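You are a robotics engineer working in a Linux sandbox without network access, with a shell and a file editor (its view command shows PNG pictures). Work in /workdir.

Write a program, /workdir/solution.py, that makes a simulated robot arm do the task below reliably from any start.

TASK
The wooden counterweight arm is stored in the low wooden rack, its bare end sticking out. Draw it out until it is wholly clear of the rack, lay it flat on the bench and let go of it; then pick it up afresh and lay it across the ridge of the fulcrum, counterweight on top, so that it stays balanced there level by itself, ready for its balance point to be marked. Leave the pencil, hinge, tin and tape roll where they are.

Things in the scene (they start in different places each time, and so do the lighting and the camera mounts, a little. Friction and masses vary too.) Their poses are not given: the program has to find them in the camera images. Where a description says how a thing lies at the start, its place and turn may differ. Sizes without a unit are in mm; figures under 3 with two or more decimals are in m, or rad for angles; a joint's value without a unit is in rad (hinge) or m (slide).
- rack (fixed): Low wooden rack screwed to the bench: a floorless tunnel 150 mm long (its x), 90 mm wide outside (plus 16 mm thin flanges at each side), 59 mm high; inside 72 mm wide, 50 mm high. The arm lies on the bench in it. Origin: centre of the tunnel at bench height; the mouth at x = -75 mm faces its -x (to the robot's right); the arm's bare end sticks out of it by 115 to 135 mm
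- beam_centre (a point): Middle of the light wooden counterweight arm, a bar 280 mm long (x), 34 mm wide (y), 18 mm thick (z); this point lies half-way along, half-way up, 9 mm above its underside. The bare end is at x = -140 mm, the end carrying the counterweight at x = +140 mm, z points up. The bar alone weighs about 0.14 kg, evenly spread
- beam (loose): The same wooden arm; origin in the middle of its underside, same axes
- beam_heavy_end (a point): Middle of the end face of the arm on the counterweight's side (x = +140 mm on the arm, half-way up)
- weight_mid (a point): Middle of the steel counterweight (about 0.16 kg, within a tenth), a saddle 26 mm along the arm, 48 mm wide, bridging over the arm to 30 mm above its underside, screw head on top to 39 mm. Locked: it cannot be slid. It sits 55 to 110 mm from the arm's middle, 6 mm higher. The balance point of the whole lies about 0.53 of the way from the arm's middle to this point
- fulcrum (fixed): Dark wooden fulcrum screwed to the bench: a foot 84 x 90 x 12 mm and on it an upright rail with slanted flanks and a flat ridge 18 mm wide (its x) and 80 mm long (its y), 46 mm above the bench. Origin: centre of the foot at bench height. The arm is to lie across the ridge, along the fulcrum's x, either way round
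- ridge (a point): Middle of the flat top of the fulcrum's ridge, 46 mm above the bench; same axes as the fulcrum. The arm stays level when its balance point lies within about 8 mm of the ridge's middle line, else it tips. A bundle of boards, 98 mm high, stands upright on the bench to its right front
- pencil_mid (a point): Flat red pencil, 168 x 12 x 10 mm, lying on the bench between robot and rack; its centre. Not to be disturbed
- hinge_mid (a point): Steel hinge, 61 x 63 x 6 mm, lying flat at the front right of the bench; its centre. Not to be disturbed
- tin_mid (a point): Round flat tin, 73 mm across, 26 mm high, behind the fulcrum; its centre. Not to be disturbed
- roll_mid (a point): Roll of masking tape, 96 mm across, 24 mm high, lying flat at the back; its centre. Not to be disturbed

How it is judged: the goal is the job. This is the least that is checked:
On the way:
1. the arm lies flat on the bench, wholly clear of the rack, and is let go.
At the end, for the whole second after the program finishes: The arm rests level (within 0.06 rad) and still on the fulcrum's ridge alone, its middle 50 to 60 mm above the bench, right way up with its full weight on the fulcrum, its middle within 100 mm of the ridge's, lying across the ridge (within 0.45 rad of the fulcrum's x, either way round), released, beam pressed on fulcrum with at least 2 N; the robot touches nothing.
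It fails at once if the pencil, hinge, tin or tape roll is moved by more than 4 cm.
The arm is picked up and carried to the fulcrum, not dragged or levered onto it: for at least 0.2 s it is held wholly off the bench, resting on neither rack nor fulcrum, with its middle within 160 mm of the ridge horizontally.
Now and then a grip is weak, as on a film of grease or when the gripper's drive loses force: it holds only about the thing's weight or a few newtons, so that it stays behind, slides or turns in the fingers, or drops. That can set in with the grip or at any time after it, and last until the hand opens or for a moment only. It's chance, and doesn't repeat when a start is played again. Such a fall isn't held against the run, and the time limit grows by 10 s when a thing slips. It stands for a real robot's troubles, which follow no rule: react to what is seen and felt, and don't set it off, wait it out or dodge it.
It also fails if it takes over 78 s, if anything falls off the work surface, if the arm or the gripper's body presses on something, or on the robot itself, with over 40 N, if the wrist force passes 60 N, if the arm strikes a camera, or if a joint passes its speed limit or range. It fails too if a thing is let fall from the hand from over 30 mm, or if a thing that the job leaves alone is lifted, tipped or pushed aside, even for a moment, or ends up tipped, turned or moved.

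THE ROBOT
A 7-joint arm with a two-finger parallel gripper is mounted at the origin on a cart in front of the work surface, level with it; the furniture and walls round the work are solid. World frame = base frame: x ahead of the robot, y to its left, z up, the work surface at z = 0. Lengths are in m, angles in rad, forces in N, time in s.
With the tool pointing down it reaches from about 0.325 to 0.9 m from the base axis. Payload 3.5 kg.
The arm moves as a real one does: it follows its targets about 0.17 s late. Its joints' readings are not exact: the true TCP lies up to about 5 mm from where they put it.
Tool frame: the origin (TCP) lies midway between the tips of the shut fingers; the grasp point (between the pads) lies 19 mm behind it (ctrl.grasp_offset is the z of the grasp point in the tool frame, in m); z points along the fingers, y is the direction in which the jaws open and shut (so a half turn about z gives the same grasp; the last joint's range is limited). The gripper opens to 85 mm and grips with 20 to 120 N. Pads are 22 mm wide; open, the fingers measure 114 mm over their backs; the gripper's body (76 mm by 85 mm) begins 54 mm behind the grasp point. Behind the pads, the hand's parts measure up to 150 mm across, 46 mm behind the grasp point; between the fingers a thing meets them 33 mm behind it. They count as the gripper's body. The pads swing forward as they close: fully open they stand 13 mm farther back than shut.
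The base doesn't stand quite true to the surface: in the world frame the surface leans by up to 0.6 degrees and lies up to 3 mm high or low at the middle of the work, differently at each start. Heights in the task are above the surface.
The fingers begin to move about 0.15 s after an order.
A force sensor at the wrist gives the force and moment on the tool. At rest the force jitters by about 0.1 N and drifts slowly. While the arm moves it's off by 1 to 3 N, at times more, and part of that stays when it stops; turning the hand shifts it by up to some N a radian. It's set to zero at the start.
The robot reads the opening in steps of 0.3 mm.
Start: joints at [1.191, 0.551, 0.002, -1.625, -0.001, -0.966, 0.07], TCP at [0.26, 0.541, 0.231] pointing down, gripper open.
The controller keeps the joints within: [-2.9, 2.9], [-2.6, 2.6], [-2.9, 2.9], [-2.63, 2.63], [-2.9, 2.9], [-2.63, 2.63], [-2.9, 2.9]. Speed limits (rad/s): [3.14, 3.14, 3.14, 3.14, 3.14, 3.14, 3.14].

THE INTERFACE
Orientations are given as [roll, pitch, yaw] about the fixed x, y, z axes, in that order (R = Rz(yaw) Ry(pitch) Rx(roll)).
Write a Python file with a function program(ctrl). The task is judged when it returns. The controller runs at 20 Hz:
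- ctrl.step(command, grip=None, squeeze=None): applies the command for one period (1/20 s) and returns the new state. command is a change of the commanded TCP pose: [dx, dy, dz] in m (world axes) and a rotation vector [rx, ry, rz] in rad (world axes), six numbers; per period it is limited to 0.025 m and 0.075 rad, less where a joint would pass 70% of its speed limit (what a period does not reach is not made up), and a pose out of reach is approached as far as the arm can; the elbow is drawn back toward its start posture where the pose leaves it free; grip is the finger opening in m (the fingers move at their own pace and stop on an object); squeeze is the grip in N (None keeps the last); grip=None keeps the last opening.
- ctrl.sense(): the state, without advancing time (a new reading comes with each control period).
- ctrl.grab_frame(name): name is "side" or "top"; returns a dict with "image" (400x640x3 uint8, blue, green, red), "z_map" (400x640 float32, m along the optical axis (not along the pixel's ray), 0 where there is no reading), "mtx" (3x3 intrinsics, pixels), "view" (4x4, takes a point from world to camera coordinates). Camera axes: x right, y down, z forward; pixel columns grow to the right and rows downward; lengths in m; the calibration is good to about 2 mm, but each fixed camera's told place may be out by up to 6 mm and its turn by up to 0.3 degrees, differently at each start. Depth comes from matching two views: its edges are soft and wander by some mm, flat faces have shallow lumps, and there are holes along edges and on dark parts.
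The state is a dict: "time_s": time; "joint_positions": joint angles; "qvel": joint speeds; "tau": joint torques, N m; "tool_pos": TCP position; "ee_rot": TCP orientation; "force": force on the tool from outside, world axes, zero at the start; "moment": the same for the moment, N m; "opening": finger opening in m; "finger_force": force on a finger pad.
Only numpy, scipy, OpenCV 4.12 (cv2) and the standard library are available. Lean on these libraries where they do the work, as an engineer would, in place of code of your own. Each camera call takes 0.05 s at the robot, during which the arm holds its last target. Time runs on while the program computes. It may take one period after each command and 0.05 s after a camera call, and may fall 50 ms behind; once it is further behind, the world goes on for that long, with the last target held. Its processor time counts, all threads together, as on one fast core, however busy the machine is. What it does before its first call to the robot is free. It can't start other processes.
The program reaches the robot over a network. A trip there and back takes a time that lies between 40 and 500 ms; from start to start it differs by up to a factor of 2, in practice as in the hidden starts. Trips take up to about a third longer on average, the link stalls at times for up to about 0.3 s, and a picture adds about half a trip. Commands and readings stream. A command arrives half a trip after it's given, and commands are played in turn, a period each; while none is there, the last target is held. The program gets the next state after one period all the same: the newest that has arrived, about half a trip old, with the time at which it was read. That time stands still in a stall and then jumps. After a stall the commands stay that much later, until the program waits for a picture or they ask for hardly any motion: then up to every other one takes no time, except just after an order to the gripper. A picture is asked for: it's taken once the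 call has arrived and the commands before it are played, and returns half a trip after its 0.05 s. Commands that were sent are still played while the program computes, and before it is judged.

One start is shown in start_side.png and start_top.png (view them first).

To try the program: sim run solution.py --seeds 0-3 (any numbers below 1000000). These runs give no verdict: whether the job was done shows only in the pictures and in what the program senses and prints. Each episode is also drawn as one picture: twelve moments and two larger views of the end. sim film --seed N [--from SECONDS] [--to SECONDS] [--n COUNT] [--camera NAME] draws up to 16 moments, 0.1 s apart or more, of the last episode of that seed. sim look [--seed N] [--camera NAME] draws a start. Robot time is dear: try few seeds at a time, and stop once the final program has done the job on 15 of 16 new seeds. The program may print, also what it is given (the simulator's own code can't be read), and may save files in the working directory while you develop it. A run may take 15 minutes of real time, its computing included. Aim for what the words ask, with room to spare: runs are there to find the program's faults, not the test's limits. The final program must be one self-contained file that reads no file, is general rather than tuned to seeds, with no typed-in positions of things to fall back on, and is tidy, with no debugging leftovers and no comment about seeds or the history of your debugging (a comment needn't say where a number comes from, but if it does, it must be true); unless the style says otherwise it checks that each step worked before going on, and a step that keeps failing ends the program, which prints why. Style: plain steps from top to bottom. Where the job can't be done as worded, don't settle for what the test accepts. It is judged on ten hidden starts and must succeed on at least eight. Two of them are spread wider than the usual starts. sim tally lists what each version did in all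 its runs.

View /workdir/start_side.png

View /workdir/start_top.png

```bash
cd /workdir; ls -la; sim --help; sim run --help; sim film --help; sim look --help; nproc; python3 -c "import matplotlib; print('mpl')"
```

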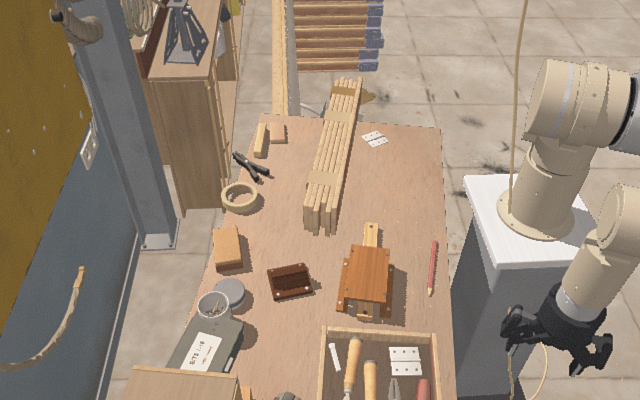

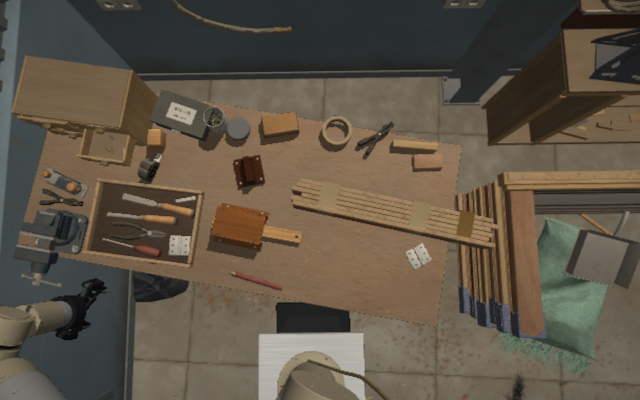

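```text
total 748
drwxr-xr-x  3 agent agent   4096 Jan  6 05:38 .
drwxr-xr-x 23 root  root    4096 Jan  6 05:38 ..
drwxr-xr-x  2 agent agent   4096 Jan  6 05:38 pics
-rw-r--r--  1 agent agent 430929 Jan  1  1970 start_side.png
-rw-r--r--  1 agent agent 319134 Jan  1  1970 start_top.png
usage: sim [-h] {run,look,film,tally} ...

positional arguments:
  {run,look,film,tally}

options:
  -h, --help            show this help message and exit
usage: sim run [-h] [--seeds SEEDS] [--film] program

positional arguments:
  program

options:
  -h, --help     show this help message and exit
  --seeds SEEDS
  --film
usage: sim film [-h] [--seed SEED] [--from START] [--to STOP] [--n N]
                [--camera CAMERA]

options:
  -h, --help       show this help message and exit
  --seed SEED
  --from START
  --to STOP
  --n N
  --camera CAMERA
usage: sim look [-h] [--seed SEED] [--camera CAMERA]

options:
  -h, --help       show this help message and exit
  --seed SEED
  --camera CAMERA
4
Traceback (most recent call last):
  File "<string>", line 1, in <module>
    import matplotlib; print('mpl')
    ^^^^^^^^^^^^^^^^^
ModuleNotFoundError: No module named 'matplotlib'
```

```bash
cd /workdir; mkdir -p data; cat > cap.py <<'E'
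import numpy as np, pickle, time
def program(ctrl):
    s=ctrl.sense(); print(s, ctrl.grasp_offset, [a for a in dir(ctrl) if a[0]!='_'])
    d={}
    for n in ('top','side'):
        d[n]=[ctrl.grab_frame(n) for i in range(2)]
        print(ctrl.sense()['time_s'])
    print(d['top'][0]['mtx'],np.linalg.inv(d['top'][0]['view']),d['side'][0]['mtx'],np.linalg.inv(d['side'][0]['view']))
    fn='/workdir/data/c%d.pkl'%(int(abs(d['top'][0]['view'][0,3])*1e6))
    print(fn)
    pickle.dump(d,open(fn,'wb'))
E
time sim run cap.py --seeds 0-5; ls data pics; sim tally
```

```text
seed 0: ran (2.23 s)
  peaks (forces smoothed over 0.04 s; joint_speed as a share of its limit): {'wrist_N': 0.23, 'joint_speed': 0.0}
  printed:
    {'time_s': 0.0, 'joint_positions': array([ 1.19082421e+00,  5.60305238e-01,  3.29717515e-03, -1.62456666e+00,
            8.78664631e-05, -9.65542172e-01,  7.03031535e-02]), 'qvel': array([-0.00489479, -0.00148795, -0.00362184,  0.0008429 ,  0.0008968 ,
            0.00332686,  0.00022555]), 'tau': array([-3.16529223e-01, -6.69745515e+01, -5.83331454e+00,  1.88162798e+01,
           -1.23859961e+00, -1.15146919e-01,  1.18370351e-02]), 'tool_pos': array([0.25835242, 0.54049194, 0.22578709]), 'ee_rot': array([-3.14038942,  0.00892498,  1.12362441]), 'force': array([0., 0., 0.]), 'moment': array([-0.00257935, -0.00166842, -0.00387976]), 'finger_force': 0.0, 'opening': 0.085316} -0.0187 ['MotionError', 'grab_frame', 'grasp_offset', 'sense', 'step']
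    0.4083
    0.8583
    [[443.22208866   0.         312.97682215]
     [  0.         443.22208866 201.80076253]
     [  0.           0.           1.        ]] [[ 0.00263082 -0.98969313  0.14318027  0.36907855]
     [-0.99999052 -0.00210693  0.00381042 -0.01299431]
     [-0.00346947 -0.14318894 -0.98968929  1.36335038]
     [ 0.          0.          0.          1.        ]] [[526.20304505   0.         322.39670337]
     [  0.         526.20304505 196.67325092]
     [  0.           0.           1.        ]] [[-0.99472507  0.0769827  -0.06779159  0.62701174]
     [ 0.1022933   0.69534762 -0.71135629  0.90621378]
     [-0.0076234  -0.71453856 -0.69955453  0.99003282]
     [ 0.          0.          0.          1.        ]]
    /workdir/data/c9235.pkl
seed 1: ran (2.14 s)
  peaks (forces smoothed over 0.04 s; joint_speed as a share of its limit): {'wrist_N': 0.23, 'joint_speed': 0.0}
  printed:
    {'time_s': 0.0, 'joint_positions': array([ 1.19094331e+00,  5.60231671e-01,  3.31388188e-03, -1.62456770e+00,
            1.20261408e-04, -9.65512776e-01,  7.02999159e-02]), 'qvel': array([-0.00450507, -0.00065264,  0.0008708 ,  0.00257376,  0.00024136,
            0.00278073,  0.00103287]), 'tau': array([-9.01076026e-01, -6.64061553e+01, -5.86797633e+00,  1.89628794e+01,
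           -1.25533629e+00, -4.98931488e-02,  1.15143295e-02]), 'tool_pos': array([0.25827788, 0.54054725, 0.22582757]), 'ee_rot': array([-3.1403472 ,  0.00882577,  1.12374256]), 'force': array([0., 0., 0.]), 'moment': array([ 0.00382858, -0.00875963,  0.00259162]), 'finger_force': 0.0, 'opening': 0.085316} -0.0187 ['MotionError', 'grab_frame', 'grasp_offset', 'sense', 'step']
    0.375
    0.7917
    [[443.22208866   0.         312.97682215]
     [  0.         443.22208866 201.80076253]
     [  0.           0.           1.        ]] [[-0.01914602 -0.99366534  0.11073672  0.37985251]
     [-0.99980378  0.01846492 -0.00717293 -0.01535383]
     [ 0.00508275 -0.11085233 -0.99382389  1.35737666]
     [ 0.          0.          0.          1.        ]] [[526.20304505   0.         322.39670337]
     [  0.         526.20304505 196.67325092]
     [  0.           0.           1.        ]] [[-0.99294265  0.08138891 -0.08625967  0.65274623]
     [ 0.11856665  0.69729779 -0.70690717  0.91725255]
     [ 0.00261427 -0.7121458  -0.70202672  1.00389236]
     [ 0.          0.          0.          1.        ]]
    /workdir/data/c14977.pkl
seed 2: ran (1.97 s)
  peaks (forces smoothed over 0.04 s; joint_speed as a share of its limit): {'wrist_N': 0.24, 'joint_speed': 0.0}
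  printed:
    {'time_s': 0.0, 'joint_positions': array([ 1.19080041e+00,  5.60323716e-01,  3.26056425e-03, -1.62456704e+00,
            7.95592272e-05, -9.65524947e-01,  7.03009995e-02]), 'qvel': array([-0.0009306 ,  0.00043236, -0.00040466, -0.00066426,  0.00039454,
            0.00055897,  0.00039788]), 'tau': array([-1.79028657e-01, -6.70998706e+01, -5.84038034e+00,  1.87866760e+01,
           -1.22896146e+00, -1.22758825e-01, -1.99951977e-03]), 'tool_pos': array([0.25838634, 0.54047617, 0.22577935]), 'ee_rot': array([-3.14041565,  0.00892482,  1.12357628]), 'force': array([0., 0., 0.]), 'moment': array([ 0.00096422,  0.00503038, -0.00273973]), 'finger_force': 0.0, 'opening': 0.085316} -0.0187 ['MotionError', 'grab_frame', 'grasp_offset', 'sense', 'step']
    0.3667
    0.65
    [[443.22208866   0.         312.97682215]
     [  0.         443.22208866 201.80076253]
     [  0.           0.           1.        ]] [[-0.02917542 -0.98955373  0.14118146  0.35245473]
     [-0.99947789  0.03084187  0.00962949 -0.0332271 ]
     [-0.0138832  -0.1408268  -0.9899369   1.38398053]
     [ 0.          0.          0.          1.        ]] [[526.20304505   0.         322.39670337]
     [  0.         526.20304505 196.67325092]
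     [  0.           0.           1.        ]] [[-0.99360053  0.09270577 -0.0645262   0.64773674]
     [ 0.11139269  0.70967853 -0.69566375  0.90468694]
     [-0.01869919 -0.69839962 -0.71546371  1.00651357]
     [ 0.          0.          0.          1.        ]]
    /workdir/data/c3712.pkl
seed 3: ran (2.13 s)
  peaks (forces smoothed over 0.04 s; joint_speed as a share of its limit): {'wrist_N': 0.25, 'joint_speed': 0.0}
  printed:
    {'time_s': 0.0, 'joint_positions': array([ 1.19066790e+00,  5.60318554e-01,  3.22150541e-03, -1.62456763e+00,
            4.43314193e-05, -9.65461001e-01,  7.03014394e-02]), 'qvel': array([-0.00211689,  0.00101308, -0.00188828, -0.00058219, -0.00134219,
           -0.0008565 ,  0.00016957]), 'tau': array([ 4.65181374e-01, -6.70470566e+01, -5.61087519e+00,  1.87848777e+01,
           -1.19551990e+00, -8.71052751e-02,  1.42347423e-02]), 'tool_pos': array([0.25849433, 0.54044681, 0.22578715]), 'ee_rot': array([-3.14046031,  0.00885303,  1.12343003]), 'force': array([0., 0., 0.]), 'moment': array([-0.00254809, -0.0035423 , -0.0054168 ]), 'finger_force': 0.0, 'opening': 0.085316} -0.0187 ['MotionError', 'grab_frame', 'grasp_offset', 'sense', 'step']
    0.375
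    0.7833
    [[443.22208866   0.         312.97682215]
     [  0.         443.22208866 201.80076253]
     [  0.           0.           1.        ]] [[-0.01236467 -0.99061094  0.13615093  0.35646383]
     [-0.99989741  0.01323389  0.00548097 -0.02801412]
     [-0.00723132 -0.13606919 -0.99067294  1.37567729]
     [ 0.          0.          0.          1.        ]] [[526.20304505   0.         322.39670337]
     [  0.         526.20304505 196.67325092]
     [  0.           0.           1.        ]] [[-0.99792461  0.03981213 -0.05061094  0.61655334]
     [ 0.06383406  0.71497033 -0.69623461  0.90632074]
     [ 0.00846674 -0.69802036 -0.71602786  0.99823462]
     [ 0.          0.          0.          1.        ]]
    /workdir/data/c13655.pkl
seed 4: ran (1.95 s)
  peaks (forces smoothed over 0.04 s; joint_speed as a share of its limit): {'wrist_N': 0.29, 'joint_speed': 0.0}
  printed:
    {'time_s': 0.0, 'joint_positions': array([ 1.19088076e+00,  5.60184759e-01,  3.23841648e-03, -1.62997821e+00,
            7.83482110e-05, -9.65563316e-01,  7.02979423e-02]), 'qvel': array([-2.61553705e-03, -3.37398498e-03, -3.12488306e-03,  2.28392615e-03,
            6.20064419e-04, -7.18880274e-04, -7.79297899e-05]), 'tau': array([-4.18923680e-01, -6.62296847e+01, -5.82694630e+00,  1.70266738e+01,
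           -1.24185802e+00, -8.11243681e-02, -5.12547797e-03]), 'tool_pos': array([0.2572271 , 0.53765294, 0.22415429]), 'ee_rot': array([-3.14080009,  0.0142215 ,  1.12364658]), 'force': array([0., 0., 0.]), 'moment': array([ 0.01006126, -0.00722641,  0.01080464]), 'finger_force': 0.0, 'opening': 0.085316} -0.0187 ['MotionError', 'grab_frame', 'grasp_offset', 'sense', 'step']
    0.275
    0.6167
    [[443.22208866   0.         312.97682215]
     [  0.         443.22208866 201.80076253]
     [  0.           0.           1.        ]] [[-0.03265832 -0.98969917  0.13938787  0.37876441]
     [-0.99944729  0.0314721  -0.01070654 -0.01550072]
     [ 0.00620942 -0.13966049 -0.99017998  1.35666377]
     [ 0.          0.          0.          1.        ]] [[526.20304505   0.         322.39670337]
     [  0.         526.20304505 196.67325092]
     [  0.           0.           1.        ]] [[-0.99790073  0.02205922 -0.06088943  0.63935796]
     [ 0.05905396  0.69589948 -0.71570703  0.91974862]
     [ 0.02658498 -0.71780033 -0.69574128  1.00674596]
     [ 0.          0.          0.          1.        ]]
    /workdir/data/c11546.pkl
seed 5: ran (2.08 s)
  peaks (forces smoothed over 0.04 s; joint_speed as a share of its limit): {'wrist_N': 0.23, 'joint_speed': 0.0}
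  printed:
    {'time_s': 0.0, 'joint_positions': array([ 1.19083025e+00,  5.60328381e-01,  3.30886001e-03, -1.62456988e+00,
            9.08103575e-05, -9.65526222e-01,  7.02974605e-02]), 'qvel': array([-0.00367888, -0.00257266, -0.00110951,  0.00065737, -0.00013026,
           -0.00250029, -0.00136013]), 'tau': array([-7.47088880e-02, -6.71645684e+01, -5.88348246e+00,  1.87570981e+01,
           -1.24506213e+00, -1.28544578e-01,  1.69874768e-02]), 'tool_pos': array([0.25834305, 0.54049839, 0.22577106]), 'ee_rot': array([-3.14038144,  0.00893596,  1.12364439]), 'force': array([0., 0., 0.]), 'moment': array([-0.00085029,  0.00227596,  0.00364839]), 'finger_force': 0.0, 'opening': 0.085316} -0.0187 ['MotionError', 'grab_frame', 'grasp_offset', 'sense', 'step']
    0.4667
    0.7417
    [[443.22208866   0.         312.97682215]
     [  0.         443.22208866 201.80076253]
     [  0.           0.           1.        ]] [[-0.01972528 -0.98838961  0.15065491  0.34548596]
     [-0.99977816  0.02061253  0.00432976 -0.02958315]
     [-0.00738487 -0.15053608 -0.98857693  1.3818567 ]
     [ 0.          0.          0.          1.        ]] [[526.20304505   0.         322.39670337]
     [  0.         526.20304505 196.67325092]
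     [  0.           0.           1.        ]] [[-0.99007722  0.11001086 -0.08743405  0.65556325]
     [ 0.13985255  0.71061695 -0.68953957  0.89796017]
     [-0.01372472 -0.69492529 -0.71895095  0.99832472]
     [ 0.          0.          0.          1.        ]]
    /workdir/data/c12556.pkl
6 run
data:
c11546.pkl
c12556.pkl
c13655.pkl
c14977.pkl
c3712.pkl
c9235.pkl

pics:
version 1, cap.py: 6 runs, on seeds 0-5; peak wrist force 0 N, highest fall 0 mm, largest shift of a thing to be left alone 0 mm
The program as it stands hasn't run.

real	0m14.852s
user	0m0.025s
sys	0m0.009s
```

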